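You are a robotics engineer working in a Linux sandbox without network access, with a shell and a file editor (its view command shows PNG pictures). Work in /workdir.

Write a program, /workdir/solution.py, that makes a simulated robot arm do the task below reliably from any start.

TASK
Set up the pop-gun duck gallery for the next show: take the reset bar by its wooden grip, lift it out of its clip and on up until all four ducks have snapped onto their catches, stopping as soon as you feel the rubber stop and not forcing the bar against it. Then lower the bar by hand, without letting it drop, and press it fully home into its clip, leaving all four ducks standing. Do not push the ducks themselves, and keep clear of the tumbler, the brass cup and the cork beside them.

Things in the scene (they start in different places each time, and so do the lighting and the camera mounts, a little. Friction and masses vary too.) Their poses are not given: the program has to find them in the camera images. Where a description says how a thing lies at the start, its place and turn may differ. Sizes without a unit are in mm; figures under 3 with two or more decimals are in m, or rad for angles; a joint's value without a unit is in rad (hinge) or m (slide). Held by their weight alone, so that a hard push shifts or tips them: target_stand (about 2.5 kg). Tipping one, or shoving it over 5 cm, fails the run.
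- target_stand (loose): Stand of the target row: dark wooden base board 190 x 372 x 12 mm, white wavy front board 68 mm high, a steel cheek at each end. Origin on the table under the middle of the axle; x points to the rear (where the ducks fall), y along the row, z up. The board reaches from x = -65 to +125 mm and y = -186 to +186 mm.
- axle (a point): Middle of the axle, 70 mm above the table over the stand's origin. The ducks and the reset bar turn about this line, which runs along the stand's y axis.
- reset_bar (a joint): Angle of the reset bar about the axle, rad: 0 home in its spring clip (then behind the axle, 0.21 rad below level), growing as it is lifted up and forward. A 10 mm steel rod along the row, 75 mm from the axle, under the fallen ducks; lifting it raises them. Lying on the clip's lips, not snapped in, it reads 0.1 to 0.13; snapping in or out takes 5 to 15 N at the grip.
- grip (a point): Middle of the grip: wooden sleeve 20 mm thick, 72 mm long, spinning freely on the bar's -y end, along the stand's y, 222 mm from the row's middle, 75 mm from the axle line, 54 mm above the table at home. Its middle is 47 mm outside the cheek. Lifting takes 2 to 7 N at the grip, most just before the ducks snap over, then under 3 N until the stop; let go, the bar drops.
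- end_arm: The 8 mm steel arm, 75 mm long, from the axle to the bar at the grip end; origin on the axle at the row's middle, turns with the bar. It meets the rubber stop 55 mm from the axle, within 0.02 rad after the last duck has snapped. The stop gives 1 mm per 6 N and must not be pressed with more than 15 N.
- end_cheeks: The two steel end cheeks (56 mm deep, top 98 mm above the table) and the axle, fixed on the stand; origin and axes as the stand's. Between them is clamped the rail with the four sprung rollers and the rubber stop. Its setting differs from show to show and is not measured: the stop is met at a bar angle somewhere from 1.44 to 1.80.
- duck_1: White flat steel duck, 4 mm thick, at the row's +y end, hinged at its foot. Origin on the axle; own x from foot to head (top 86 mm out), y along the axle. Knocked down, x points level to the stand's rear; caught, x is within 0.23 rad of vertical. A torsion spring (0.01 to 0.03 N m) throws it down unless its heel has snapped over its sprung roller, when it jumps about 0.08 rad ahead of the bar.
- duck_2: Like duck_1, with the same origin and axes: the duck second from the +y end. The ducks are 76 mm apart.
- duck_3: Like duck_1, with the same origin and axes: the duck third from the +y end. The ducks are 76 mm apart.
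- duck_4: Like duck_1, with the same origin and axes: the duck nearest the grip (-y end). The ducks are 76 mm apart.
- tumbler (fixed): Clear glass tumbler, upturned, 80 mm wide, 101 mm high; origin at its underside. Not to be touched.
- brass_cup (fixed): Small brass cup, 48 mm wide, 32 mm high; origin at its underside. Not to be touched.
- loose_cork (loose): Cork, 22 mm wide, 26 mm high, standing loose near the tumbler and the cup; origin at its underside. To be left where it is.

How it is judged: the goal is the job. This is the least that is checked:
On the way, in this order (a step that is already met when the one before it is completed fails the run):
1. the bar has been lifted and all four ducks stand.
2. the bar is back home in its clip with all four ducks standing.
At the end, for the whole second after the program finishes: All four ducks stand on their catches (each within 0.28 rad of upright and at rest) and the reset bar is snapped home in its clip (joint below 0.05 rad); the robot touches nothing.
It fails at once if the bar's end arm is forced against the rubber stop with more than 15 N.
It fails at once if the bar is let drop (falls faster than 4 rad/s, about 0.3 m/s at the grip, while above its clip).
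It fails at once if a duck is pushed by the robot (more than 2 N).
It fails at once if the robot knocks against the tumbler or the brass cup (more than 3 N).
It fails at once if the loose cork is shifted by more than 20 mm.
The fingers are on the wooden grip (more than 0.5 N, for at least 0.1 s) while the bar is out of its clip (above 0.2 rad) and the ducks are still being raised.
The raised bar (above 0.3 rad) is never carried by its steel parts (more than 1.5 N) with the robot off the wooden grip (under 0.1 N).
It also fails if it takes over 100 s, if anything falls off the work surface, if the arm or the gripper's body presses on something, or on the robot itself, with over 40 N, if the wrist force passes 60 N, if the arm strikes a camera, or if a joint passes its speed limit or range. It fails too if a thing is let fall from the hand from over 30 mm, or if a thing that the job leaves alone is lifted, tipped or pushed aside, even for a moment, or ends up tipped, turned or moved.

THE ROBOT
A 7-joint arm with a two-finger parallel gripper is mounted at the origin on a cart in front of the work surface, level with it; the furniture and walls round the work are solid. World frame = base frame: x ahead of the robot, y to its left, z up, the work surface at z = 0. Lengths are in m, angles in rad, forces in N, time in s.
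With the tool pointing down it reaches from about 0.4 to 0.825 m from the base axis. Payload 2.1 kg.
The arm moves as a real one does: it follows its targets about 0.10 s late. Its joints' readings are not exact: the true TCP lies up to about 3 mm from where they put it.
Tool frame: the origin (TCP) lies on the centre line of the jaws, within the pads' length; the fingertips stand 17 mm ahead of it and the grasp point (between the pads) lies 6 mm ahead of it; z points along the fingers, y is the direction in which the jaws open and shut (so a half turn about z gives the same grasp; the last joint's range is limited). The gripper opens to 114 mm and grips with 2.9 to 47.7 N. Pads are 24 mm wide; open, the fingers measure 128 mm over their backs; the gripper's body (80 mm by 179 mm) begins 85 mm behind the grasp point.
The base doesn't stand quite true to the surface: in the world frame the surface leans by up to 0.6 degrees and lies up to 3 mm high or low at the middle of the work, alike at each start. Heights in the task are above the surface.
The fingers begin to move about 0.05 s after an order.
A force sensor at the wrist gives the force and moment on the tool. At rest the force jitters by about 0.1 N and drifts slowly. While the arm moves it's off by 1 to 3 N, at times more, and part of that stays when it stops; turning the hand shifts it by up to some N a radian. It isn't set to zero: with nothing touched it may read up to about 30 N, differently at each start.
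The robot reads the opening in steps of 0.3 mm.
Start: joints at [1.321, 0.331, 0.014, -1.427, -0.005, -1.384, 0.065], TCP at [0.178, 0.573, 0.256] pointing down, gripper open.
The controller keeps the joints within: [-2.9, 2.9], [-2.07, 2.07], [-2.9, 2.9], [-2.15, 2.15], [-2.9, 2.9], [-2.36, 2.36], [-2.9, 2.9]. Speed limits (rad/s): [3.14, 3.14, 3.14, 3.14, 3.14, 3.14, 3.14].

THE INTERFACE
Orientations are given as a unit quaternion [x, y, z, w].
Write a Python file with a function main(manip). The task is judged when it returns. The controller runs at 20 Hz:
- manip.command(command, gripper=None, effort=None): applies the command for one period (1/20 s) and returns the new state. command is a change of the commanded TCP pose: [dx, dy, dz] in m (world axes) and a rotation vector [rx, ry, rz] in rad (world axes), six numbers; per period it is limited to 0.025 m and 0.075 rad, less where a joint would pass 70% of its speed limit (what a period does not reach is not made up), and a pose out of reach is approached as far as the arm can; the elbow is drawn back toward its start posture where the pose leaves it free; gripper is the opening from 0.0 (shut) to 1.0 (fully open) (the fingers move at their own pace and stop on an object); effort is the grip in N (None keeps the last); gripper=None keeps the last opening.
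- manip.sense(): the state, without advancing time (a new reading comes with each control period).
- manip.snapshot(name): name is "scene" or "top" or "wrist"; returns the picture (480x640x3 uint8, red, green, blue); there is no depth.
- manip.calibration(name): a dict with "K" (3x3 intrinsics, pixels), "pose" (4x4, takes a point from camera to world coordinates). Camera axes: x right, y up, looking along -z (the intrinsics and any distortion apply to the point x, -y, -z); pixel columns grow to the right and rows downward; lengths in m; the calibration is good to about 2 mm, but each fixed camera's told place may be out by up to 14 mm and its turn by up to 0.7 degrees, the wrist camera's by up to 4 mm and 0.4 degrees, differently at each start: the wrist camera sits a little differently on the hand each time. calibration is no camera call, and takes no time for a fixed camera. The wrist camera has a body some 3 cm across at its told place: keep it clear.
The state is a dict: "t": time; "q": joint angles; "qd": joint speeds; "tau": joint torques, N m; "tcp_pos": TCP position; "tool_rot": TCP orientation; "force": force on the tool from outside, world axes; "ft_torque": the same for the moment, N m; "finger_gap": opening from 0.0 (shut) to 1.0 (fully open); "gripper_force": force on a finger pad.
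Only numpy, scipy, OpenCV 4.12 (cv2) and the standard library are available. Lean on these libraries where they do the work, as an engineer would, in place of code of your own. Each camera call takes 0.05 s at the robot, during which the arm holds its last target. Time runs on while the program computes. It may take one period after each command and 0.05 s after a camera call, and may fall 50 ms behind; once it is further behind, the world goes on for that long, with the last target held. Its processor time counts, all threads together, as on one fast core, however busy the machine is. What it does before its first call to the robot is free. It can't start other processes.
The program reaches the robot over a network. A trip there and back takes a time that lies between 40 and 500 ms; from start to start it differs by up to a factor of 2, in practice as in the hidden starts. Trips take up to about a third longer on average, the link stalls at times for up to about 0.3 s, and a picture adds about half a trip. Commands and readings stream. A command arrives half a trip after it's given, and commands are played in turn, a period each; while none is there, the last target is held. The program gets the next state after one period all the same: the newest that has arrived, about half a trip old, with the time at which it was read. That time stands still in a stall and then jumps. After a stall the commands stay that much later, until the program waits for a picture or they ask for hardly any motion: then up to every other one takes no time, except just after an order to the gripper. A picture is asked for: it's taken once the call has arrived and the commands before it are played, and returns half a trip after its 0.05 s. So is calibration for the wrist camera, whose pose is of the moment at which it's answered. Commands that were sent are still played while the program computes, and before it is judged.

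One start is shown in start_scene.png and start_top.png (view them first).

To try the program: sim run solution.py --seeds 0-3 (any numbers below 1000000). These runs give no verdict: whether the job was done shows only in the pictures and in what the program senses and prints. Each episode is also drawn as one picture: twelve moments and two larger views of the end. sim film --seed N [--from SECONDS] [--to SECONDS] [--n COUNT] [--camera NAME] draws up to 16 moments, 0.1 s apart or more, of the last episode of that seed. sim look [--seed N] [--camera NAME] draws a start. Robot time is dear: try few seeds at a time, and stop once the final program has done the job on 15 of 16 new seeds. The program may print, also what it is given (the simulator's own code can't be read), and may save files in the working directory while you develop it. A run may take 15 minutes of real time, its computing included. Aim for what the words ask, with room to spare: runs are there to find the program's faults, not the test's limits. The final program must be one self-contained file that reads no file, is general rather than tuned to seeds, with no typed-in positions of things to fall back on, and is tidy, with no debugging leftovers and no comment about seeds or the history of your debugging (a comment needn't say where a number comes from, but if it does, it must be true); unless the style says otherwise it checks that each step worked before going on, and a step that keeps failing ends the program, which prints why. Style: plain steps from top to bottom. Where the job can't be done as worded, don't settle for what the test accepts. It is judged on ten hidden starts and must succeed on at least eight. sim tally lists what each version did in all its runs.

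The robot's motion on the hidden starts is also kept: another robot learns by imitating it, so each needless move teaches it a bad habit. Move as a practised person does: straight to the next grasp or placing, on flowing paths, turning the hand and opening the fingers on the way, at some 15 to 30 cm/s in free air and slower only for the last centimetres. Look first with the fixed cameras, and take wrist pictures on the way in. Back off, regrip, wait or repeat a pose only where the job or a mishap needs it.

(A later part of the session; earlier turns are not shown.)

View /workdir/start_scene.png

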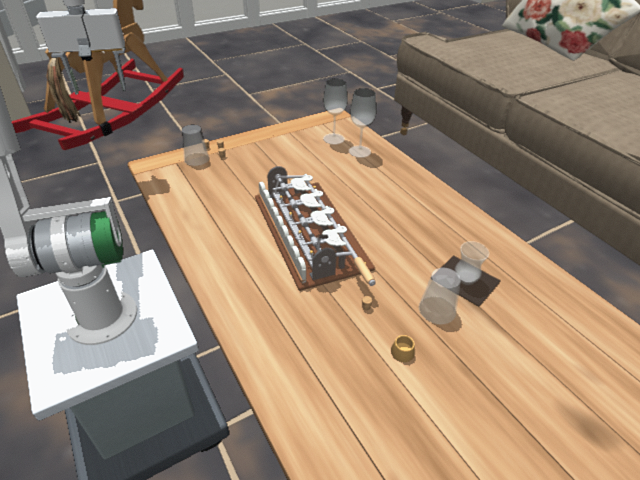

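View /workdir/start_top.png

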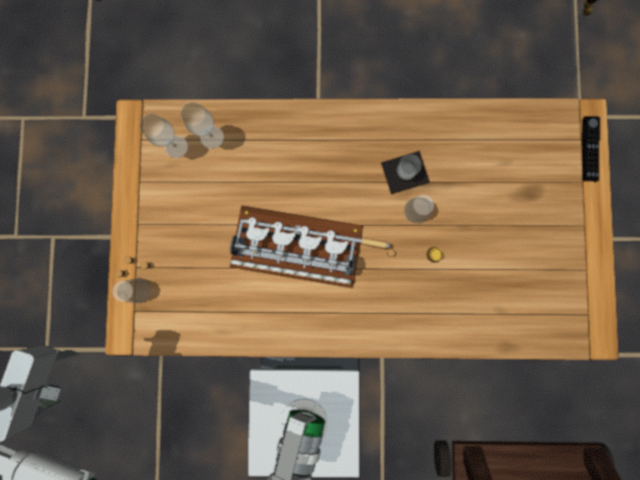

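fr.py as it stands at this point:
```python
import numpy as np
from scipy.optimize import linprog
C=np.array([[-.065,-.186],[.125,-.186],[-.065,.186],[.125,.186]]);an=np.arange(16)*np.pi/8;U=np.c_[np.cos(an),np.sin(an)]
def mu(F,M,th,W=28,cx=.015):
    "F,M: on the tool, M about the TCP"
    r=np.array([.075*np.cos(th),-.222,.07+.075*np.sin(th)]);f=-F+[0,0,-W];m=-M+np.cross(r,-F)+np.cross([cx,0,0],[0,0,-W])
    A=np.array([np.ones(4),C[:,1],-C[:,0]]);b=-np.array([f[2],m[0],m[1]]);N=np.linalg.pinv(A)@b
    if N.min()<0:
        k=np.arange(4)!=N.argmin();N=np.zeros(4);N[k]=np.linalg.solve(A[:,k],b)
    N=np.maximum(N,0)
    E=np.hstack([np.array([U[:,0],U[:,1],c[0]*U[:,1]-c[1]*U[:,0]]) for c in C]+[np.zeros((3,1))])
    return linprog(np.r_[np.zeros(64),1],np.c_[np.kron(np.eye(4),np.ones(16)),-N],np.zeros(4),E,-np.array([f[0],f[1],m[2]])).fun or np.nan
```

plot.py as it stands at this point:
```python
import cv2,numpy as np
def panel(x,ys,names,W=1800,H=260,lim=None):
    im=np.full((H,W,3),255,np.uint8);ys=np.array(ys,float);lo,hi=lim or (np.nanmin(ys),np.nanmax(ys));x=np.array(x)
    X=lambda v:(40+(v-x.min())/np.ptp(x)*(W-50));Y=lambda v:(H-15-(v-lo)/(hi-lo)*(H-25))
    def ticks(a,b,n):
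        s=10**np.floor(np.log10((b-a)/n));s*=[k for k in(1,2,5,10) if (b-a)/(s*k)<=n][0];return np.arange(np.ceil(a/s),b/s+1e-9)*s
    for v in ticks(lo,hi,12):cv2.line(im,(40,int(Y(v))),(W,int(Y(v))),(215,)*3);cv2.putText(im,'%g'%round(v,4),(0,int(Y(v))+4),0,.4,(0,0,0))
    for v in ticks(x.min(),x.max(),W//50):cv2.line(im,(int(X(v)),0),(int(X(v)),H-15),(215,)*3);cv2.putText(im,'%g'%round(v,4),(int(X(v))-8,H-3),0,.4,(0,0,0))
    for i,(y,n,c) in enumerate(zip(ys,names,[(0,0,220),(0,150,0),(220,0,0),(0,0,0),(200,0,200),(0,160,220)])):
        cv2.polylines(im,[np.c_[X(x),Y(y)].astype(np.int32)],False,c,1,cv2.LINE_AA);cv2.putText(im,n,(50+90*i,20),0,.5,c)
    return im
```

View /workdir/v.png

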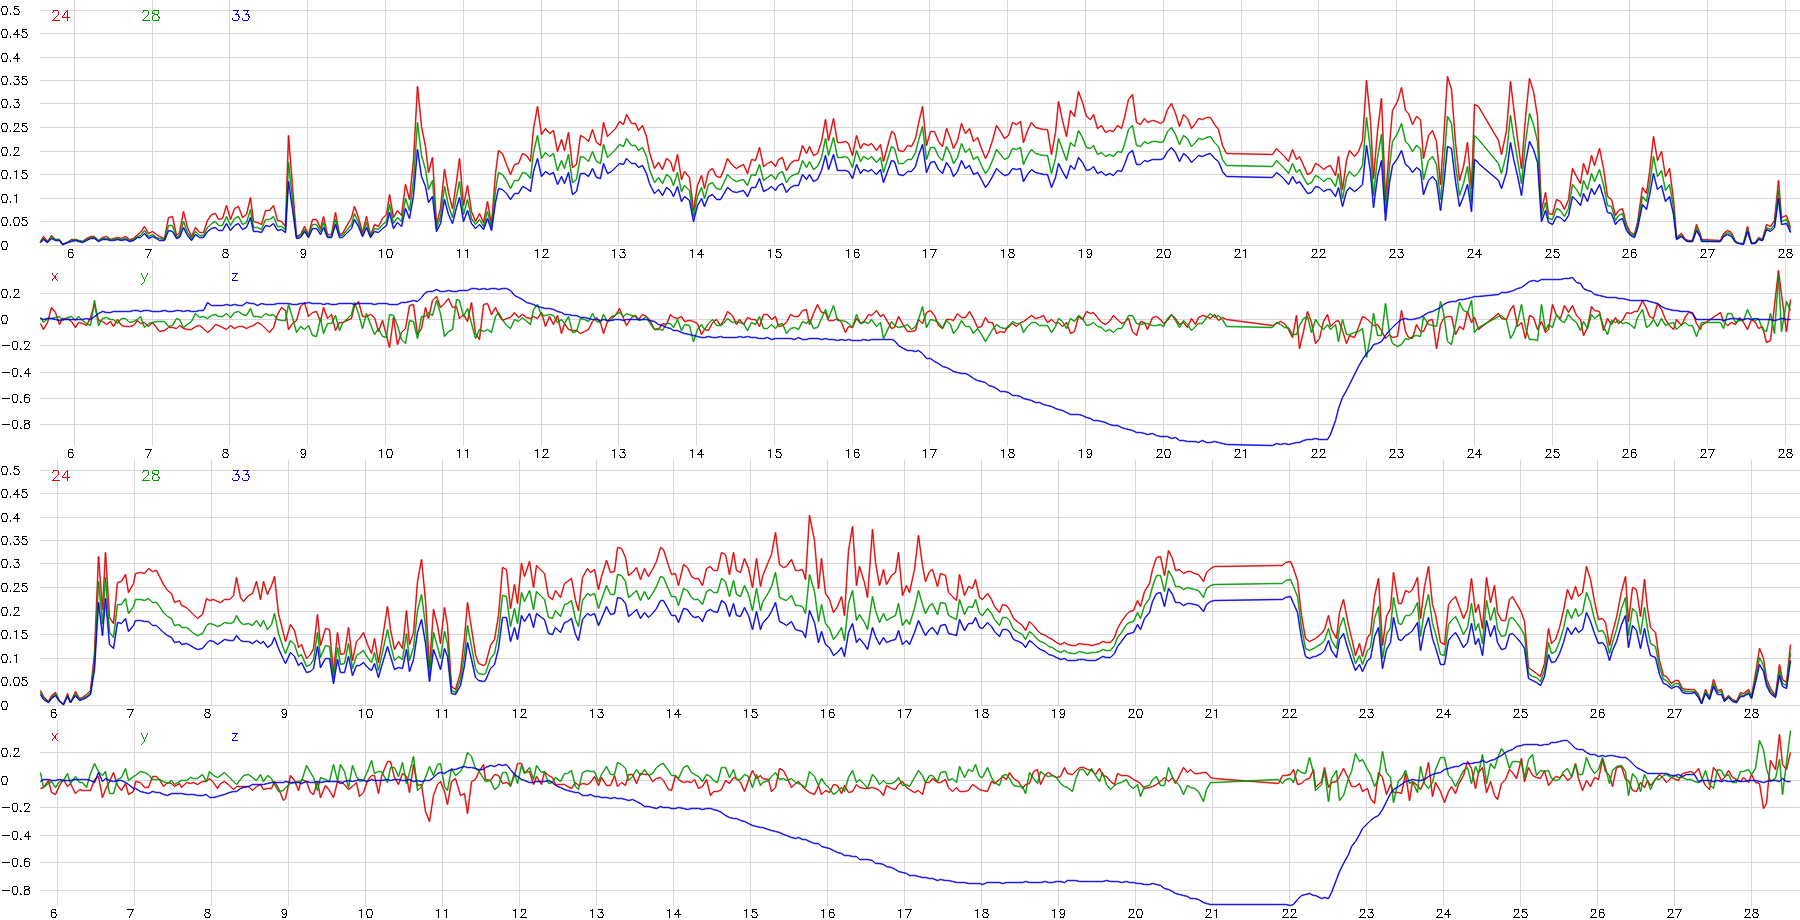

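```bash
cd /workdir; cat > t6.py <<'E'
from fr import *
Frs=[-12,-9,-7,-5,-3,0,4,8,14,20]
print('Fr    ',Frs)
for Ft in (5.7,):
 for a in (1.1,1.28,1.36,1.44,1.52,1.6,1.68,1.8):
  th=a-.21
  for mx in (.9,1.2):
    o=[]
    for Fr in Frs:
        F=np.array([Ft*np.sin(th)+Fr*np.cos(th),0,Fr*np.sin(th)-Ft*np.cos(th)])
        o.append(min((mu(F,np.array([0,0,-m]),th),m) for m in np.arange(-.3,mx+.01,.1)))
    print(Ft,a,mx,' '.join('%.2f/%.1f'%x for x in o))
E
python3 t6.py
```

```text
Fr     [-12, -9, -7, -5, -3, 0, 4, 8, 14, 20]
5.7 1.1 0.9 0.82/-0.3 0.10/-0.3 0.00/0.0 0.06/0.4 0.12/0.7 0.20/0.9 0.33/0.9 0.42/0.9 0.52/0.9 0.58/0.9
5.7 1.1 1.2 0.82/-0.3 0.10/-0.3 0.00/0.0 0.06/0.4 0.12/0.7 0.18/1.1 0.28/1.2 0.38/1.2 0.48/1.2 0.55/1.2
5.7 1.28 0.9 0.05/-0.3 0.05/0.2 0.09/0.5 0.13/0.8 0.16/0.9 0.23/0.9 0.30/0.9 0.35/0.9 0.40/0.9 0.43/0.9
5.7 1.28 1.2 0.05/-0.3 0.05/0.2 0.09/0.5 0.13/0.8 0.16/1.0 0.20/1.2 0.26/1.2 0.31/1.2 0.37/1.2 0.41/1.2
5.7 1.36 0.9 0.03/0.1 0.09/0.5 0.13/0.8 0.15/0.9 0.19/0.9 0.24/0.9 0.29/0.9 0.32/0.9 0.35/0.9 0.37/0.9
5.7 1.36 1.2 0.03/0.1 0.09/0.5 0.13/0.8 0.15/0.9 0.17/1.1 0.21/1.2 0.25/1.2 0.28/1.2 0.32/1.2 0.35/1.2
5.7 1.44 0.9 0.10/0.6 0.14/0.8 0.16/0.9 0.19/0.9 0.22/0.9 0.25/0.9 0.27/0.9 0.29/0.9 0.31/0.9 0.32/0.9
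5.7 1.44 1.2 0.10/0.6 0.14/0.8 0.16/1.0 0.17/1.1 0.19/1.2 0.21/1.2 0.24/1.2 0.26/1.2 0.28/1.2 0.29/1.2
5.7 1.52 0.9 0.17/0.9 0.22/0.9 0.23/0.9 0.24/0.9 0.24/0.9 0.25/0.9 0.25/0.9 0.26/0.9 0.26/0.9 0.26/0.9
5.7 1.52 1.2 0.16/1.0 0.18/1.1 0.19/1.2 0.20/1.2 0.20/1.2 0.21/1.2 0.22/1.2 0.23/1.2 0.24/1.2 0.24/1.2
5.7 1.6 0.9 0.69/0.9 0.35/0.9 0.30/0.9 0.28/0.9 0.26/0.9 0.25/0.9 0.23/0.9 0.23/0.9 0.22/0.9 0.21/0.9
5.7 1.6 1.2 0.30/1.2 0.24/1.2 0.23/1.2 0.22/1.2 0.22/1.2 0.21/1.2 0.21/1.2 0.20/1.2 0.20/1.2 0.20/1.2
5.7 1.68 0.9 1.17/0.9 0.48/0.9 0.37/0.9 0.31/0.9 0.28/0.9 0.24/0.9 0.22/0.9 0.20/0.9 0.18/0.9 0.17/0.9
5.7 1.68 1.2 0.79/1.2 0.35/1.2 0.29/1.2 0.25/1.2 0.23/1.2 0.21/1.2 0.19/1.2 0.18/1.1 0.17/1.1 0.16/1.0
5.7 1.8 0.9 1.55/0.9 0.62/0.9 0.45/0.9 0.36/0.9 0.30/0.9 0.24/0.9 0.19/0.9 0.16/0.9 0.13/0.8 0.11/0.7
5.7 1.8 1.2 1.24/1.2 0.50/1.2 0.36/1.2 0.29/1.2 0.25/1.2 0.21/1.2 0.18/1.1 0.16/1.0 0.13/0.8 0.11/0.7
```

```bash
cd /workdir; cat > solution.py <<'E'
"""Reset the duck gallery: lift the bar to its rubber stop, then press it home in its clip.

The hand points down and holds the grip across its thickness. The grip spins freely, so the
hand only has to carry it round the axle. The stand slides easily, so the hand yields to the
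bar's true path, and braces the stand through the grip while the ducks snap over.
"""
import itertools

import cv2
import numpy as np
from scipy.interpolate import BPoly
from scipy.spatial.transform import Rotation, Slerp

PERIOD = 0.05
UP = np.array([0.0, 0.0, 1.0])

# The gallery, in the stand's axes (m, rad).
AXLE_HEIGHT = 0.070
BAR_RADIUS = 0.075
HOME_DIP = 0.21
GRIP_Y = -0.222
GRIP_LENGTH = 0.072
GRIP_THICKNESS = 0.020
END_ARM_Y = -0.162
FIRST_STOP, LAST_STOP = 1.44, 1.80
FALLEN_DUCKS = np.array([[0.043, 0.076 * i, 0.072] for i in (-1.5, -0.5, 0.5, 1.5)])

# The hand.
HAND_DOWN = Rotation.from_matrix([[0, 1, 0], [1, 0, 0], [0, 0, -1]])  # camera towards the ducks
FULL_OPENING = 0.114
FINGERTIP = 0.017
OPENING = 0.45
GRIP_EFFORT = 47.0
HOVER = 0.085
TRAVEL_SPEED = 0.30

# Bracing against bar angle: force towards the axle (N) and twist about the vertical (N m).
BRACE_ANGLES = [0.2, 0.6, 0.9, 1.1, 1.28, 1.40, 1.50, 1.62, 1.75]
BRACE_FORCES = [0.0, -2.0, -3.5, -3.5, -3.5, -3.0, 0.0, 8.0, 11.0]
BRACE_TWISTS = [0.0, 0.0, 0.1, 0.45, 0.85, 0.95, 1.1, 1.15, 1.05]


class StepFailed(Exception):
    """A step did not work; the message says why."""


def radial(angle):
    return np.array([np.cos(angle - HOME_DIP), 0.0, np.sin(angle - HOME_DIP)])


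def grip_at(angle):
    """Middle of the grip, in the stand's frame, at a bar angle."""
    return np.array([0.0, GRIP_Y, AXLE_HEIGHT]) + BAR_RADIUS * radial(angle)


# ---------------------------------------------------------------- seeing

def look(manip, name):
    return manip.snapshot(name), manip.calibration(name)


def plan_view(picture, origin, axes, low, high, pixel):
    """Resample a picture on a level rectangle: columns along the axes' x, rows along their y."""
    image, camera = picture
    project = camera["K"] @ np.diag([1, -1, -1]) @ np.linalg.inv(camera["pose"])[:3]
    corner = origin + axes.apply([*low, 0])
    plane = np.vstack([np.column_stack([axes.as_matrix()[:, :2] * pixel, corner]), [0, 0, 1]])
    size = tuple(round((b - a) / pixel) + 1 for a, b in zip(low, high))
    flags = cv2.INTER_LINEAR | cv2.WARP_INVERSE_MAP
    return cv2.warpPerspective(image, project @ plane, size, flags=flags).astype(np.float32)


def greyness(view):
    """1 on steel, white paint and outside the picture; 0 on wood, lit or in shadow."""
    return np.clip(((view[..., 2] + 1) / (view[..., 0] + 1) - 0.65) / 0.25, 0, 1)


def find_stand(picture):
    """Origin and axes of the stand, from the row of four fallen ducks in the top picture."""
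    pixel, low, high = 0.002, (0.2, -0.6), (1.0, 0.6)
    view = plan_view(picture, FALLEN_DUCKS[0, 2] * UP, Rotation.identity(), low, high, pixel)
    disc = cv2.getStructuringElement(cv2.MORPH_ELLIPSE, (13, 13))
    whiteness = cv2.morphologyEx((greyness(view) * view[..., 2]).astype(np.uint8), cv2.MORPH_OPEN, disc)
    rows = []
    for level in range(110, 231, 20):
        blobs = cv2.connectedComponentsWithStats((whiteness > level).astype(np.uint8))[3][1:] * pixel + low
        for first, last in itertools.combinations(blobs, 2):
            span = np.linalg.norm(last - first)
            if abs(span - np.ptp(FALLEN_DUCKS[:, 1])) < 0.012:
                gaps = np.linalg.norm(np.linspace(first, last, 4)[:, None] - blobs, axis=2)
                rows.append((gaps.min(axis=1).max(), blobs[gaps.argmin(axis=1)], (last - first) / span))
    misfit, ducks, along = min(rows, key=lambda row: row[0], default=(np.inf, None, None))
    if misfit > 0.006:
        raise StepFailed("no row of four fallen ducks in the top picture")

    # The front has the steel rail and the white board; the rear is bare wood.
    middle = np.append(ducks.mean(axis=0), FALLEN_DUCKS[0, 2])
    yaw = np.arctan2(-along[0], along[1])
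    axes = max((Rotation.from_euler("z", yaw + turn) for turn in (0, np.pi)), key=lambda way:
               greyness(plan_view(picture, middle, way, (-0.11, -0.15), (-0.04, 0.15), pixel)).mean())
    return middle - axes.apply(FALLEN_DUCKS.mean(axis=0)), axes


def find_grip(picture, guess, axes):
    """Middle of the grip, from the outline of the steel rod, end arm and cap in a wrist picture."""
    pixel, reach = 0.0005, 0.04
    low, high = np.array([-0.012, -0.050]), np.array([0.015, 0.115])
    x, y = np.meshgrid(*(np.arange(a, b, pixel) for a, b in zip(low, high)))
    rod = (abs(x) < 0.0052) & (y > GRIP_LENGTH / 2)
    cap = (abs(x) < 0.0067) & (abs(y + GRIP_LENGTH / 2 + 0.0045) < 0.0027)
    end_arm = (x < 0) & (abs(y + GRIP_Y - END_ARM_Y) < 0.0042)
    view = greyness(plan_view(picture, guess, axes, low - reach, high + reach, pixel))
    match = cv2.matchTemplate(view, (rod | cap | end_arm).astype(np.float32), cv2.TM_CCOEFF_NORMED)
    _, score, _, place = cv2.minMaxLoc(match)
    if score < 0.6:
        raise StepFailed(f"the grip is not in the wrist picture (match {score:.2f})")
    return guess + axes.apply([*(np.array(place) * pixel - reach), 0])


def camera_error(picture, tcp, axes):
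    """How far across the jaws the wrist camera misplaces things, from the two green pads."""
    pixel, half = 0.0005, 0.045
    view = plan_view(picture, tcp - FINGERTIP * UP, axes, (-half, -0.008), (half, 0.004), pixel)
    red, green, blue = view.mean(axis=0).T
    pads = np.flatnonzero(green > 1.04 * np.maximum(red, blue)) * pixel - half
    left, right = pads[pads < 0].max(initial=-np.inf), pads[pads > 0].min(initial=np.inf)
    if abs(right - left - OPENING * FULL_OPENING) > 0.005:
        return np.zeros(3)
    return axes.apply([(left + right) / 2, 0, 0])


def ducks_seen_up(picture, origin, axes):
    """For each duck, whether wood now shows where its body lay."""
    patches = [plan_view(picture, origin + axes.apply(body), axes, (-0.010, -0.012), (0.012, 0.012), 0.001)
               for body in FALLEN_DUCKS]
    return np.array([(greyness(patch) < 0.5).mean() > 0.25 for patch in patches])


# ---------------------------------------------------------------- moving

class Arm:
    """Keeps the commanded pose and the newest state."""

    def __init__(self, manip):
        self.manip = manip
        self.state = manip.sense()
        self.position = np.array(self.state["tcp_pos"])
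        self.rotation = Rotation.from_quat(self.state["tool_rot"])
        self.fresh = True

    def step(self, position, rotation, **gripper):
        change = np.append(position - self.position, (rotation * self.rotation.inv()).as_rotvec())
        state = self.manip.command(change, **gripper)
        self.fresh = state["t"] > self.state["t"]
        self.state, self.position, self.rotation = state, position, rotation

    def glide(self, points, rotation, speed, ramp=0.4):
        """Follow a Bezier curve through free air, turning the hand and setting the fingers on the way."""
        curve = BPoly(np.array([self.position, *points])[:, None], [0, 1])
        u = np.linspace(0, 1, 200)
        length = np.append(0, np.linalg.norm(np.diff(curve(u), axis=0), axis=1).cumsum())
        turn = Slerp([0, 1], Rotation.concatenate([self.rotation, rotation]))
        duration = max(length[-1] / speed, ramp) + ramp
        t = np.arange(PERIOD / 2, duration, PERIOD)
        pace = np.sin(np.pi / 2 * np.minimum(np.minimum(t, duration - t) / ramp, 1)) ** 2
        for done in np.minimum(pace.cumsum() / pace.sum(), 1):
            self.step(curve(np.interp(done * length[-1], length, u)), turn(done), gripper=OPENING)

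    def hold_until(self, condition, failure, **gripper):
        for _ in range(round(2.5 / PERIOD)):
            self.step(self.position, self.rotation, **gripper)
            gripper = {}
            if condition(self.state):
                return
        raise StepFailed(failure)


class HeldBar:
    """Carries the grip round the axle, yielding along the arm and along the axle."""

    GIVE = 0.00022          # m per N
    CREEP = 0.00025         # m per N s
    TWIST_STIFFNESS = 26.0  # N m per rad, of the grip between the pads
    TWIST_GAIN = 1.5        # 1/s
    MAX_TWIST = 0.09        # rad

    def __init__(self, arm, axes, unloaded):
        self.arm, self.axes = arm, axes
        self.zero_force = np.mean([state["force"] for state in unloaded], axis=0)
        self.zero_moment = np.mean([state["ft_torque"][2] for state in unloaded])
        self.commanded_origin = arm.position - axes.apply(grip_at(0))
        self.axle = arm.state["tcp_pos"] - axes.apply(BAR_RADIUS * radial(0))
        self.target = self.rate = 0.0   # commanded bar angle and its rate
        self.angle = self.load = 0.0    # measured bar angle, and force that resists lifting
        self.error, self.drift, self.trim = np.zeros(2), np.zeros(2), 0.0

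    def turn(self, rate, press=0.0, twist=0.0):
        """One period at a rate (rad/s), pressing towards the axle (N) and twisting the grip (N m)."""
        arm = self.arm
        self.rate += np.clip(rate - self.rate, -0.15, 0.15)
        self.target += self.rate * PERIOD
        outward, along = self.GIVE * self.error + self.drift
        place = grip_at(self.target) + outward * radial(self.target) + [0, along, 0]
        yaw = np.clip((twist + self.trim) / self.TWIST_STIFFNESS, -self.MAX_TWIST, self.MAX_TWIST)
        arm.step(self.commanded_origin + self.axes.apply(place),
                 Rotation.from_euler("z", yaw) * self.axes * HAND_DOWN)
        if not arm.fresh:
            return
        if arm.state["finger_gap"] * FULL_OPENING < GRIP_THICKNESS / 2:
            raise StepFailed("the grip slipped out of the fingers")
        x, _, z = self.axes.apply(arm.state["tcp_pos"] - self.axle, inverse=True)
        self.angle = np.arctan2(z, x) + HOME_DIP
        force = self.axes.apply(arm.state["force"] - self.zero_force, inverse=True)
        self.load += 0.5 * (-force @ radial(self.angle + np.pi / 2) - self.load)
        self.error += 0.5 * (np.array([force @ radial(self.angle) - press, force[1]]) - self.error)
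        self.drift += self.CREEP * self.error * PERIOD
        self.trim += self.TWIST_GAIN * (twist + arm.state["ft_torque"][2] - self.zero_moment) * PERIOD


def bracing(angle):
    """Press and twist that put the least strain on the stand's hold on the table."""
    return np.array([np.interp(angle, BRACE_ANGLES, table) for table in (BRACE_FORCES, BRACE_TWISTS)])


# ---------------------------------------------------------------- the steps

def at_rest(state):
    return np.abs(state["qd"]).max() < 0.03


def take_grip(arm, guess, axes):
    """Come in over the grip, sight it with the wrist camera, go down and close on it."""
    hover = guess + HOVER * UP
    above = np.append(hover[:2], max(arm.position[2], hover[2]))
    arm.glide([above, above, hover], axes * HAND_DOWN, TRAVEL_SPEED)
    arm.hold_until(at_rest, "the arm did not come to rest over the grip")
    picture = look(arm.manip, "wrist")
    tcp = arm.manip.sense()["tcp_pos"]
    grip = find_grip(picture, guess, axes) - camera_error(picture, tcp, axes)

    goal = arm.position + grip - tcp
    arm.glide([goal + 0.6 * HOVER * UP, goal + 0.4 * HOVER * UP, goal], arm.rotation, 0.16)
    unloaded = []

    def closed(state):
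        if state["finger_gap"] * FULL_OPENING > GRIP_THICKNESS + 0.008:
            unloaded.append(state)
        return state["gripper_force"] > 0.7 * GRIP_EFFORT

    arm.hold_until(closed, "the fingers did not close on the grip", gripper=0.0, effort=GRIP_EFFORT)
    width = arm.state["finger_gap"] * FULL_OPENING
    if abs(width - GRIP_THICKNESS) > 0.004:
        let_go(arm)
        raise StepFailed(f"the fingers closed to {width * 1000:.0f} mm, which is not the grip")
    return HeldBar(arm, axes, unloaded[-4:]), grip


def lift_to_stop(bar):
    """Lift until the load has peaked, fallen as the ducks snap, and risen again on the rubber."""
    peak, trough, snapped = 0.0, np.inf, False
    while bar.target < LAST_STOP + 0.12:
        if snapped:
            rate = 0.08
        else:
            rate = np.interp(bar.target, [0.1, 0.3, 0.95, 1.25], [0.3, 0.7, 0.7, 0.2])
        blind = not bar.arm.fresh and bar.target > FIRST_STOP - 0.1
        bar.turn(0.0 if blind else rate, *bracing(bar.target))
        if bar.angle < FIRST_STOP - 0.25:
            if bar.load > (22.0 if bar.angle < 0.25 else 12.0):
                return False
            continue
        peak = max(peak, bar.load)
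        snapped = snapped or (peak > 4.0 and bar.load < peak - 2.0 and bar.angle > FIRST_STOP - 0.12)
        if snapped:
            trough = min(trough, bar.load)
        if bar.load > min(trough + 3.0, 8.0):
            return True
    return False


def lower_into_clip(bar):
    """Carry the bar back down and press until it bears on its seat."""
    top = bar.target
    while bar.target > -0.2 and bar.load > -22.0:
        rate = np.interp(bar.target, [0.0, 0.15, 0.4], [0.1, 0.25, 0.9])
        share = np.interp(bar.target, [top - 0.2, top], [0, 1])
        bar.turn(-rate, *(share * bracing(top)))
        if bar.angle < 0.04 and bar.load < -6.0:
            return True
    return bar.angle < 0.05


def let_go(arm):
    arm.hold_until(lambda state: state["finger_gap"] * FULL_OPENING > GRIP_THICKNESS + 0.006,
                   "the fingers did not open", gripper=OPENING)
    arm.glide([arm.position + HOVER * UP], arm.rotation, 0.22)


def all_ducks_stand(arm, top_origin, wrist_origin, axes):
    """Check from where the hand is; look from over the row only if a duck is still in doubt."""
    up = ducks_seen_up(look(arm.manip, "top"), top_origin, axes)
    if not up.all():
        up |= ducks_seen_up(look(arm.manip, "wrist"), wrist_origin, axes)
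    if not up.all():
        lookout = wrist_origin + axes.apply([0.05, -0.01, 0.25])
        arm.glide([np.append(arm.position[:2], lookout[2]), lookout], arm.rotation, TRAVEL_SPEED)
        arm.hold_until(at_rest, "the arm did not come to rest over the row")
        up |= ducks_seen_up(look(arm.manip, "wrist"), wrist_origin, axes)
    return up.all()


def reset_gallery(manip):
    origin, axes = find_stand(look(manip, "top"))
    grip = origin + axes.apply(grip_at(0))
    arm = Arm(manip)
    for _ in range(2):
        bar, grip = take_grip(arm, grip, axes)
        taken_at = arm.state["tcp_pos"]
        if lift_to_stop(bar):
            print(f"Felt the rubber stop at {bar.angle:.2f} rad.")
        else:
            print(f"Gave up the lift at {bar.angle:.2f} rad and {bar.load:.1f} N without feeling the stop.")
        home = lower_into_clip(bar)
        shift = (arm.state["tcp_pos"] - taken_at) * [1, 1, 0]
        origin, grip = origin + shift, grip + shift
        let_go(arm)
        if not home:
            raise StepFailed("the bar did not go home into its clip")
        if all_ducks_stand(arm, origin, grip - axes.apply(grip_at(0)), axes):
            print("All four ducks stand and the bar is home.")
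            return
    raise StepFailed("not all the ducks stayed up")


def main(manip):
    try:
        reset_gallery(manip)
    except StepFailed as failure:
        print(f"Stopped: {failure}.")
E
cat > wrap.py <<'E'

import pickle
_main=main;LOG=[];PICS=[];ALL=[];INFO={}
_turn=HeldBar.turn
def turn(self,rate,press=0.,twist=0.):
    _turn(self,rate,press,twist);s=self.arm.state
    F=self.axes.apply(s['force']-self.zero_force,inverse=True);p=self.axes.apply(s['tcp_pos']-self.axle,inverse=True)
    LOG.append(dict(t=s['t'],target=self.target,angle=self.angle,load=self.load,Fr=F@radial(self.angle),F=F,p=p,press=press,twist=twist,Mz=self.zero_moment-s['ft_torque'][2],rate=rate,gap=s['finger_gap']*114,
      yaw=(Rotation.from_quat(s['tool_rot'])*(self.axes*HAND_DOWN).inv()).as_rotvec()[2]))
HeldBar.turn=turn
def spy(name,show):
    f=globals()[name]
    def g(*a):
        r=f(*a);INFO.setdefault(name,[]).append((a,r));print(' ',name,show(a,r));return r
    globals()[name]=g
spy('find_stand',lambda a,r:(r[0].round(3),r[1].as_rotvec()[2].round(2)))
spy('find_grip',lambda a,r:(a[2].inv().apply(r-a[1])*1e3).round(1))
spy('camera_error',lambda a,r:(a[2].inv().apply(r)[0]*1e3).round(1))
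spy('ducks_seen_up',lambda a,r:r)
class M:
    def __init__(s,m):s.m=m
    def __getattr__(s,k):return getattr(s.m,k)
    def command(s,*a,**k):
        r=s.m.command(*a,**k);ALL.append(r);return r
def main(m):
    k=abs(m.sense()['force'][0])*1e5
    _main(M(m));print('  done at',m.sense()['t'],'id %d'%k)
    pickle.dump(dict(log=LOG,info=INFO,all=ALL,end=[look(m,n) for n in('wrist','scene','top')]),open('data/r_%d.pkl'%k,'wb'))
E
cat > an.py <<'E'
from solution import *;from plot import *
import pickle,re,sys
P=[];I=[]
for sd,k in re.findall(r'seed (\d+): .*? id (\d+)',open('out.txt').read(),re.S):
    d=pickle.load(open(f'data/r_{k}.pkl','rb'));L=d['log'];A=lambda k:np.array([s[k] for s in L])
    I.append(cv2.resize(d['end'][1][0][90:330,170:490],None,fx=1.5,fy=1.5,interpolation=cv2.INTER_CUBIC)[...,::-1])
    if not L:continue
    p=A('p')*1e3;top=A('angle').argmax();u=(A('angle')>1.19)&(np.arange(len(L))<top-12)
    print(sd,'top %.2f snap peak %.1f stop load %.1f home load %.1f'%(A('angle')[top],A('load')[u].max(initial=0),A('load')[top-8:top+8].max(),A('load').min()),'end-start',(p[-1]-p[0]).round(1),'maxgap %.1f'%A('gap').max())
    P.append(panel(A('t'),[A('load'),A('Fr'),A('Mz')*5,A('angle')*5,np.hypot(p[:,0],p[:,2])-75,A('yaw')*100],['load '+sd,'Fr','5Mz','5a','dr','100yaw'],H=330,W=960 if len(sys.argv)>1 else 1800,lim=(-9,13)))
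if len(sys.argv)>1:P=[np.hstack((P+[P[0]*0])[i:i+2]) for i in range(0,len(P),2)]
cv2.imwrite('v.png',np.vstack(P));I+=[I[0]*0]*(-len(I)%4)
cv2.imwrite('v2.png',np.vstack([np.hstack(I[i:i+4]) for i in range(0,len(I),4)]))
E
python3 - <<'E'
from solution import *
import pickle,glob,time
for f in sorted(glob.glob('data/q_*')):
    d=pickle.load(open(f,'rb'));t=time.process_time();o,S=find_stand(d['top']);print(o,S.as_rotvec(),d['o'],time.process_time()-t)
    im,cal,s=d['w'][0];t=time.process_time();print(find_grip((im,cal),o+S.apply(grip_at(0)),S),d['g'],S.inv().apply(camera_error((im,cal),s['tcp_pos'],S)),time.process_time()-t)
    v=plan_view((im,cal),s['tcp_pos']-.017*UP,S,(-.045,-.008),(.045,.004),.0005).mean(0);print(v[24:46].round().astype(int).tolist(),v[134:156].round().astype(int).tolist())
    print(ducks_seen_up((d['end'][0],d['top'][1]),o,S))
E
```

```text
[4.19853036e-01 2.28764117e-01 1.38777878e-17] [0.       0.       0.602854] (array([0.42068931, 0.22875322]), np.float64(0.6000639471708376)) 0.023518959999999978
[0.61777132 0.07060228 0.05436551] [0.61705789 0.06988775 0.05436551] [0. 0. 0.] 0.0030838810000000105
[[66, 70, 61], [67, 71, 62], [67, 71, 62], [68, 72, 63], [68, 72, 63], [67, 71, 62], [67, 70, 62], [69, 73, 64], [70, 74, 64], [70, 75, 66], [79, 81, 69], [138, 109, 81], [181, 135, 95], [179, 134, 94], [178, 133, 93], [177, 133, 93], [177, 132, 92], [177, 132, 92], [176, 131, 92], [176, 131, 92], [176, 131, 91], [176, 131, 91]] [[162, 120, 82], [163, 120, 82], [162, 119, 82], [142, 108, 77], [109, 92, 71], [83, 78, 65], [79, 77, 65], [80, 78, 66], [79, 77, 65], [79, 77, 65], [79, 77, 65], [78, 76, 64], [78, 76, 64], [78, 75, 63], [77, 74, 63], [78, 75, 63], [79, 75, 64], [79, 76, 66], [80, 76, 66], [80, 76, 67], [82, 78, 70], [83, 79, 71]]
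[False  True  True  True]
[5.59563244e-01 7.30352941e-02 1.38777878e-17] [0.         0.         0.04789713] (array([0.56578884, 0.07682279]), np.float64(0.051247281811323535)) 0.017839075000000038
[ 0.6405358  -0.14684     0.05436551] [ 0.64073726 -0.14763267  0.05436551] [2.00000000e-03 2.23938318e-21 0.00000000e+00] 0.002453601999999999
[[93, 97, 100], [91, 96, 98], [88, 93, 94], [86, 90, 90], [83, 88, 87], [80, 85, 83], [79, 85, 81], [80, 88, 81], [80, 88, 80], [81, 90, 81], [85, 95, 85], [85, 94, 85], [83, 93, 84], [90, 100, 90], [88, 99, 89], [82, 91, 82], [80, 89, 80], [77, 86, 78], [77, 79, 69], [84, 69, 54], [86, 69, 53], [86, 69, 53]] [[80, 64, 48], [80, 63, 48], [80, 63, 48], [79, 63, 47], [79, 63, 48], [80, 63, 48], [80, 64, 48], [81, 65, 49], [82, 66, 50], [83, 67, 51], [84, 68, 52], [77, 68, 55], [68, 67, 58], [61, 67, 60], [60, 67, 61], [61, 67, 61], [60, 67, 61], [61, 67, 61], [60, 66, 60], [60, 67, 60], [60, 66, 60], [60, 66, 60]]
[False False False False]
```

```bash
cd /workdir; python3 - <<'E'
s=open('solution.py').read()
a=s.index('def camera_error');b=s.index('def ducks_seen_up')
s=s[:a]+'''def camera_error(picture, tcp, axes):
    """How far across the jaws the wrist camera misplaces things, from the fingertips' inner edges."""
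    pixel, reach, edge = 0.0005, 0.008, 0.003
    half = OPENING * FULL_OPENING / 2
    x = np.arange(-half - edge, half + edge, pixel)
    view = plan_view(picture, tcp - FINGERTIP * UP, axes, (x[0] - reach, -0.008), (x[-1] + reach, 0.004), pixel)
    match = np.correlate(greyness(view).mean(axis=0), np.sign(abs(x) - half) * (abs(x) > half - edge))
    return axes.apply([match.argmax() * pixel - reach, 0, 0])


'''+s[b:]
open('solution.py','w').write(s)
E
cat > go.sh <<'E'
cat solution.py wrap.py > dev.py; sim run dev.py --seeds $1 > out.txt; grep -v -e drawn -e printed out.txt | sed 's/peaks (.*): //'; python3 an.py $2
E
bash go.sh 0-3
```

View /workdir/v.png

```text
seed 0: ran (7.97 s)
  {'wrist_N': 1.19, 'joint_speed': 0.26}
      find_stand (array([0.56 , 0.073, 0.   ]), np.float64(0.05))
    Stopped: the arm did not come to rest over the grip.
      done at 6.075 id 418001
seed 1: ran (17.91 s)
  {'wrist_N': 14.9, 'joint_speed': 0.32}
      find_stand (array([0.42 , 0.229, 0.   ]), np.float64(0.6))
      find_grip [ -0.  -20.5   0. ]
      camera_error -2.0
    Felt the rubber stop at 1.52 rad.
      ducks_seen_up [False  True  True  True]
      ducks_seen_up [ True False False False]
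    All four ducks stand and the bar is home.
      done at 15.8083 id 113718
seed 2: ran (7.46 s)
  {'wrist_N': 1.51, 'joint_speed': 0.29}
      find_stand (array([0.429, 0.202, 0.   ]), np.float64(0.11))
    Stopped: the arm did not come to rest over the grip.
      done at 5.525 id 31377
seed 3: ran (8.27 s)
  {'wrist_N': 1.17, 'joint_speed': 0.24}
      find_stand (array([0.61 , 0.056, 0.   ]), np.float64(-0.2))
    Stopped: the arm did not come to rest over the grip.
      done at 6.2 id 375654
4 run
1 top 1.53 snap peak 6.0 stop load 5.9 home load -7.0 end-start [ 0.7  0.4 -0.3] maxgap 19.2
```

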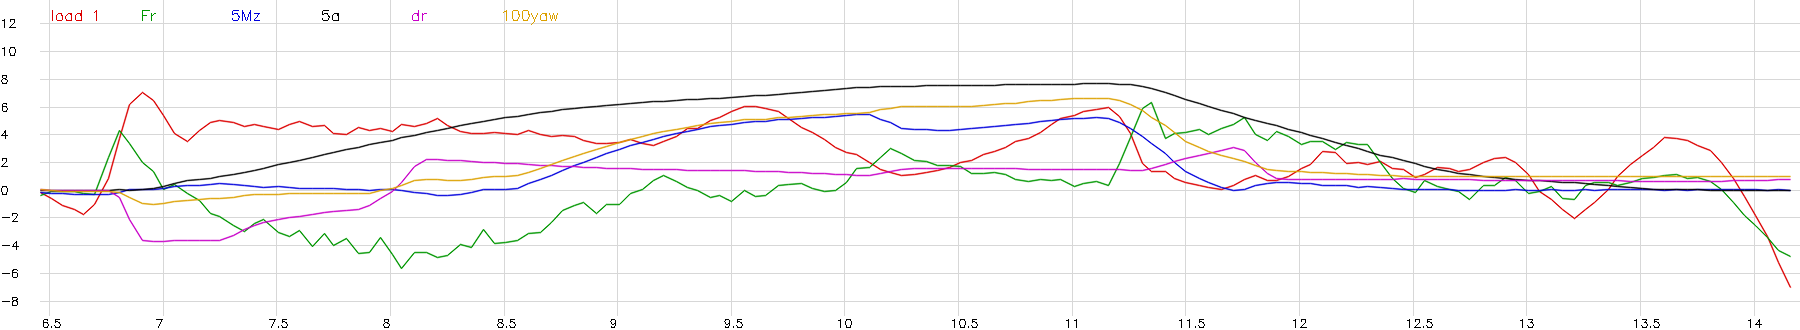

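```bash
cd /workdir; cat > t7.py <<'E'
from solution import *
import pickle,sys
np.set_printoptions(suppress=True,linewidth=200)
d=pickle.load(open(f'data/r_{sys.argv[1]}.pkl','rb'));o,S=d['info']['find_stand'][0][1];g=d['info']['find_grip'][0][1] if 'find_grip' in d['info'] else o+S.apply(grip_at(0));f0=None
for s in d['all']:
    if float(sys.argv[2])<s['t']<float(sys.argv[3]):
        f0=s['force'] if f0 is None else f0
        print('%.2f'%s['t'],(S.inv().apply(s['tcp_pos']-g)*1e3).round(1),S.inv().apply(s['force']-f0).round(1),s['qd'].round(2),'%.1f %.0f'%(s['finger_gap']*114,s['gripper_force']))
E
python3 t7.py 418001 3.4 4.2;echo; python3 t7.py 113718 5.7 7.1; echo; python3 t7.py 113718 13.85 15.2
```

```text
3.42 [ -0.4  -3.8 132. ] [0. 0. 0.] [-0.18  0.23  0.15 -0.2   0.01  0.43 -0.17] 51.4 0
3.48 [  1.   -5.3 119.6] [ 0.7  0.8 -2.7] [-0.11  0.17  0.15 -0.26  0.    0.43 -0.12] 51.4 0
3.52 [  1.5  -5.4 108.7] [ 1.4  0.7 -3.2] [-0.08  0.12  0.14 -0.24 -0.02  0.35 -0.07] 51.4 0
3.58 [  1.7  -5.2 100.5] [ 0.7  0.2 -2.4] [-0.07  0.08  0.12 -0.18 -0.04  0.26 -0.02] 51.4 0
3.62 [ 1.7 -4.8 94.8] [-0.3  0.3 -3.5] [-0.06  0.04  0.11 -0.12 -0.05  0.16 -0.  ] 51.4 0
3.67 [ 1.8 -4.3 91.6] [-0.4  0.7 -1.9] [-0.05  0.01  0.11 -0.07 -0.05  0.08  0.03] 51.4 0
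3.73 [ 1.9 -3.8 90.1] [-0.3  0.9 -1.6] [-0.05 -0.    0.1  -0.03 -0.06  0.03  0.04] 51.4 0
3.77 [ 1.9 -3.5 89.2] [ 0.4  0.5 -1.2] [-0.05  0.    0.09 -0.03 -0.05  0.02  0.04] 51.4 0
3.83 [ 1.9 -3.1 88.3] [ 0.7  0.6 -1.3] [-0.05 -0.    0.09 -0.02 -0.05  0.01  0.04] 51.4 0
3.88 [ 1.9 -2.8 87.5] [ 0.6  0.9 -1.3] [-0.05  0.    0.09 -0.02 -0.05  0.01  0.04] 51.4 0
3.92 [ 1.7 -2.5 86.7] [-0.   1.1 -1.6] [-0.05 -0.    0.09 -0.02 -0.05  0.01  0.04] 51.4 0
3.98 [ 1.6 -2.3 86. ] [ 0.1  0.8 -1.6] [-0.05 -0.01  0.09 -0.02 -0.05  0.    0.04] 51.4 0
4.03 [ 1.6 -2.2 85.9] [ 0.   1.2 -1.4] [-0.05 -0.02  0.08 -0.02 -0.05  0.01  0.04] 51.4 0
4.08 [ 1.6 -2.1 86. ] [ 0.2  1.  -1.2] [-0.05 -0.03  0.08 -0.02 -0.05  0.    0.04] 51.4 0
4.12 [ 1.6 -2.1 86.3] [ 0.2  0.6 -1.4] [-0.05 -0.03  0.08 -0.01 -0.05  0.01  0.03] 51.4 0
4.17 [ 1.6 -2.1 86.6] [ 0.2  0.9 -1.3] [-0.05 -0.03  0.08 -0.02 -0.05  0.    0.03] 51.4 0

5.71 [ 1.   1.  43.7] [0. 0. 0.] [-0.08  0.19  0.   -0.11 -0.05  0.3  -0.01] 51.4 0
5.76 [ 0.7 -0.6 35.5] [0.8 0.8 1.7] [-0.04  0.18  0.03 -0.12 -0.01  0.29 -0.02] 51.4 0
5.81 [ 1.  -0.9 27.4] [0.2 0.2 1.6] [-0.03  0.17  0.04 -0.12 -0.01  0.29 -0.02] 51.4 0
5.85 [ 1.2 -0.8 21. ] [0.9 0.2 1.8] [-0.02  0.16  0.03 -0.12 -0.    0.27 -0.01] 51.4 0
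5.91 [ 1.3 -0.5 13.1] [0.8 1.6 1.2] [-0.01  0.13  0.03 -0.1   0.    0.22 -0.  ] 51.4 0
5.96 [ 1.4 -0.2  7.7] [0.  0.5 0.9] [-0.01  0.1   0.03 -0.08 -0.    0.17  0.  ] 51.4 0
6.00 [ 1.4 -0.   4.3] [-0.5 -0.1  2.3] [-0.01  0.07  0.03 -0.06 -0.01  0.13  0.  ] 51.4 0
6.06 [1.6 0.1 1.4] [ 1.1 -0.5  2.5] [-0.01  0.04  0.02 -0.03 -0.01  0.07  0.  ] 51.4 0
6.09 [1.7 0.1 0.6] [1.4 0.3 2.1] [-0.01  0.02  0.02 -0.02 -0.01  0.04 -0.  ] 51.4 0
6.16 [2.  0.  0.1] [1.2 0.1 1.9] [-0.01 -0.    0.02 -0.   -0.01  0.01  0.01] 49.7 0
6.21 [ 2.1 -0.   0.1] [0.9 0.4 2.4] [-0.01  0.    0.02 -0.   -0.01  0.01  0.01] 44.8 0
6.25 [ 2.1  0.  -0. ] [1.  0.5 2.4] [-0.01 -0.    0.02 -0.   -0.01 -0.    0.01] 39.9 0
6.30 [ 2.1  0.  -0.1] [0.9 0.3 2. ] [-0.01 -0.    0.02 -0.   -0.01  0.    0.01] 33.3 0
6.36 [ 2.1  0.1 -0.3] [0.9 0.5 2. ] [-0.01  0.    0.02 -0.   -0.01 -0.    0.01] 25.6 0
6.41 [ 2.9 -0.  -0.4] [1.5 1.6 2.6] [-0.    0.01  0.03  0.01 -0.09 -0.06  0.05] 19.5 47
6.46 [ 3.   0.  -0.4] [0.7 0.1 2.5] [-0.01  0.    0.02 -0.   -0.02 -0.    0.02] 19.2 47
6.51 [ 2.9 -0.  -0.4] [1.2 0.2 3.2] [-0.02  0.    0.02  0.    0.   -0.01  0.01] 19.2 47
6.56 [ 2.9 -0.  -0.5] [1.3 0.3 3.7] [-0.01 -0.    0.02  0.   -0.01 -0.01  0.01] 19.2 47
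6.61 [ 2.9  0.  -0.5] [1.3 0.4 3.9] [-0.01 -0.    0.02 -0.   -0.01 -0.    0.01] 19.2 47
6.65 [ 2.9  0.  -0.5] [1.2 0.4 4.3] [-0.01 -0.    0.02 -0.   -0.01 -0.    0.01] 19.2 47
6.70 [ 2.9 -0.  -0.4] [0.8 0.1 2.5] [-0.01 -0.01  0.02 -0.   -0.01  0.    0.01] 19.2 47
6.76 [ 2.9  0.  -0.3] [ 2.8 -0.8 -1. ] [-0.02 -0.01  0.02  0.   -0.01 -0.01  0.01] 19.2 47
6.81 [ 2.5 -0.  -0. ] [ 3.8 -1.4 -5.2] [-0.02 -0.01  0.01 -0.01 -0.03 -0.07  0.05] 19.2 47
6.85 [0.9 0.1 0.1] [ 2.5 -1.5 -6.9] [-0.02 -0.01  0.   -0.01 -0.02 -0.11  0.12] 19.2 47
6.91 [-0.5  0.2  0.9] [ 1.3 -1.5 -6. ] [-0.01 -0.03  0.01  0.01 -0.01 -0.04  0.03] 19.2 47
6.96 [-0.2  0.2  2.5] [ 1.3 -0.4 -3.9] [-0.01 -0.04  0.02  0.05 -0.01 -0.09  0.01] 19.2 47
7.00 [0.1 0.2 4.5] [ 0.4 -0.9 -2.1] [-0.01 -0.04  0.02  0.06 -0.01 -0.11 -0.01] 19.2 47
7.05 [0.5 0.2 7.1] [ 1.1 -1.1 -0.7] [-0.01 -0.05  0.02  0.07 -0.01 -0.13 -0.  ] 19.2 47

13.86 [ 3.6  0.4 -0.4] [0. 0. 0.] [ 0.   -0.    0.   -0.   -0.    0.01 -0.  ] 19.2 47
13.91 [ 3.6  0.4 -0.4] [-0.6 -0.   1.6] [ 0.   -0.   -0.   -0.   -0.    0.01  0.  ] 19.2 47
13.96 [ 3.6  0.4 -0.5] [-1.2  0.6  3.1] [ 0.   -0.    0.   -0.01 -0.    0.01 -0.  ] 19.2 47
14.01 [ 3.6  0.4 -0.5] [-1.6  0.6  4.7] [ 0.   -0.   -0.   -0.01 -0.01  0.01  0.  ] 19.2 47
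14.06 [ 3.7  0.4 -0.6] [-2.1  0.9  6.6] [ 0.   -0.   -0.   -0.01 -0.01  0.01  0.  ] 19.2 47
14.11 [ 3.7  0.4 -0.6] [-2.6  1.1  8.8] [ 0.   -0.   -0.   -0.01 -0.    0.01  0.  ] 19.2 47
14.16 [ 3.7  0.4 -0.7] [-2.6  1.4 10.7] [ 0.   -0.   -0.   -0.01 -0.    0.01  0.  ] 19.2 47
14.20 [ 3.7  0.4 -0.8] [-2.8  1.4 12. ] [ 0.   -0.    0.   -0.01 -0.01  0.01  0.  ] 19.2 47
14.26 [ 3.7  0.4 -0.8] [-3.4  1.3 14.1] [ 0.   -0.   -0.   -0.01 -0.    0.01  0.  ] 19.2 47
14.31 [ 3.7  0.4 -0.9] [-3.3  1.7 15.8] [ 0.   -0.   -0.   -0.01 -0.    0.01  0.  ] 19.2 47
14.36 [ 4.   0.4 -1.9] [-1.8  0.1  2.7] [-0.01  0.05  0.02 -0.08  0.01  0.24  0.04] 20.7 0
14.41 [ 5.  -0.1 -3.8] [ 0.3 -0.5  0.7] [-0.01 -0.   -0.01 -0.02 -0.02  0.06  0.  ] 25.6 0
14.46 [ 5.  -0.5 -3.7] [ 0.4 -0.3  1. ] [-0.01  0.   -0.   -0.01 -0.01  0.   -0.01] 31.9 0
14.51 [ 4.4 -0.7 -3.9] [ 0.4 -0.2  0.5] [-0.01 -0.   -0.   -0.01 -0.01 -0.04 -0.01] 38.5 0
14.56 [ 3.3 -0.8 -4. ] [ 0.5 -0.3  0.7] [-0.01  0.   -0.   -0.01 -0.03 -0.05 -0.01] 45.1 0
14.61 [ 2.3 -0.4 -4.1] [ 0.8 -0.7  1.2] [ 0.01 -0.    0.   -0.   -0.   -0.07 -0.01] 49.1 0
14.66 [ 1.3  0.2 -4.1] [ 0.3 -0.9  1.3] [-0.   -0.   -0.   -0.   -0.   -0.05 -0.  ] 50.5 0
14.71 [ 1.3  0.1 -4.1] [ 0.4 -0.8  1.1] [ 0.   -0.   -0.   -0.   -0.01  0.02 -0.01] 51.1 0
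14.76 [ 1.4  0.1 -4.1] [ 0.7 -0.8  1.1] [ 0.   -0.    0.   -0.01  0.01  0.   -0.  ] 51.1 0
14.81 [ 1.2  0.3 -3.7] [ 0.4 -1.   0. ] [-0.   -0.04  0.    0.   -0.   -0.05 -0.  ] 51.4 0
14.86 [-0.6  1.1 -0.8] [ 0.2 -1.   1.4] [ 0.   -0.11  0.    0.06 -0.   -0.3   0.  ] 51.4 0
14.91 [-2.5  2.   5.3] [-0.2 -1.3  1.1] [-0.   -0.16  0.    0.12 -0.   -0.39 -0.  ] 51.4 0
14.96 [-1.7  1.7 13.7] [-1.3 -1.6 -0.1] [ 0.   -0.2   0.    0.17  0.   -0.29  0.  ] 51.4 0
15.01 [-0.3  1.2 23.7] [-0.6 -2.   2. ] [-0.   -0.22  0.    0.19  0.   -0.32 -0.  ] 51.4 0
15.06 [ 1.   0.7 34.3] [ 1.1 -0.3  1.7] [-0.   -0.22  0.    0.2   0.   -0.34  0.  ] 51.4 0
15.10 [ 1.7  0.5 43.1] [-0.9 -1.7  1.6] [ 0.   -0.21  0.01  0.21 -0.   -0.39 -0.  ] 51.4 0
15.16 [ 2.   0.6 54.7] [-0.2 -0.9  1.2] [ 0.   -0.18  0.01  0.19  0.   -0.35 -0.  ] 51.4 0
```

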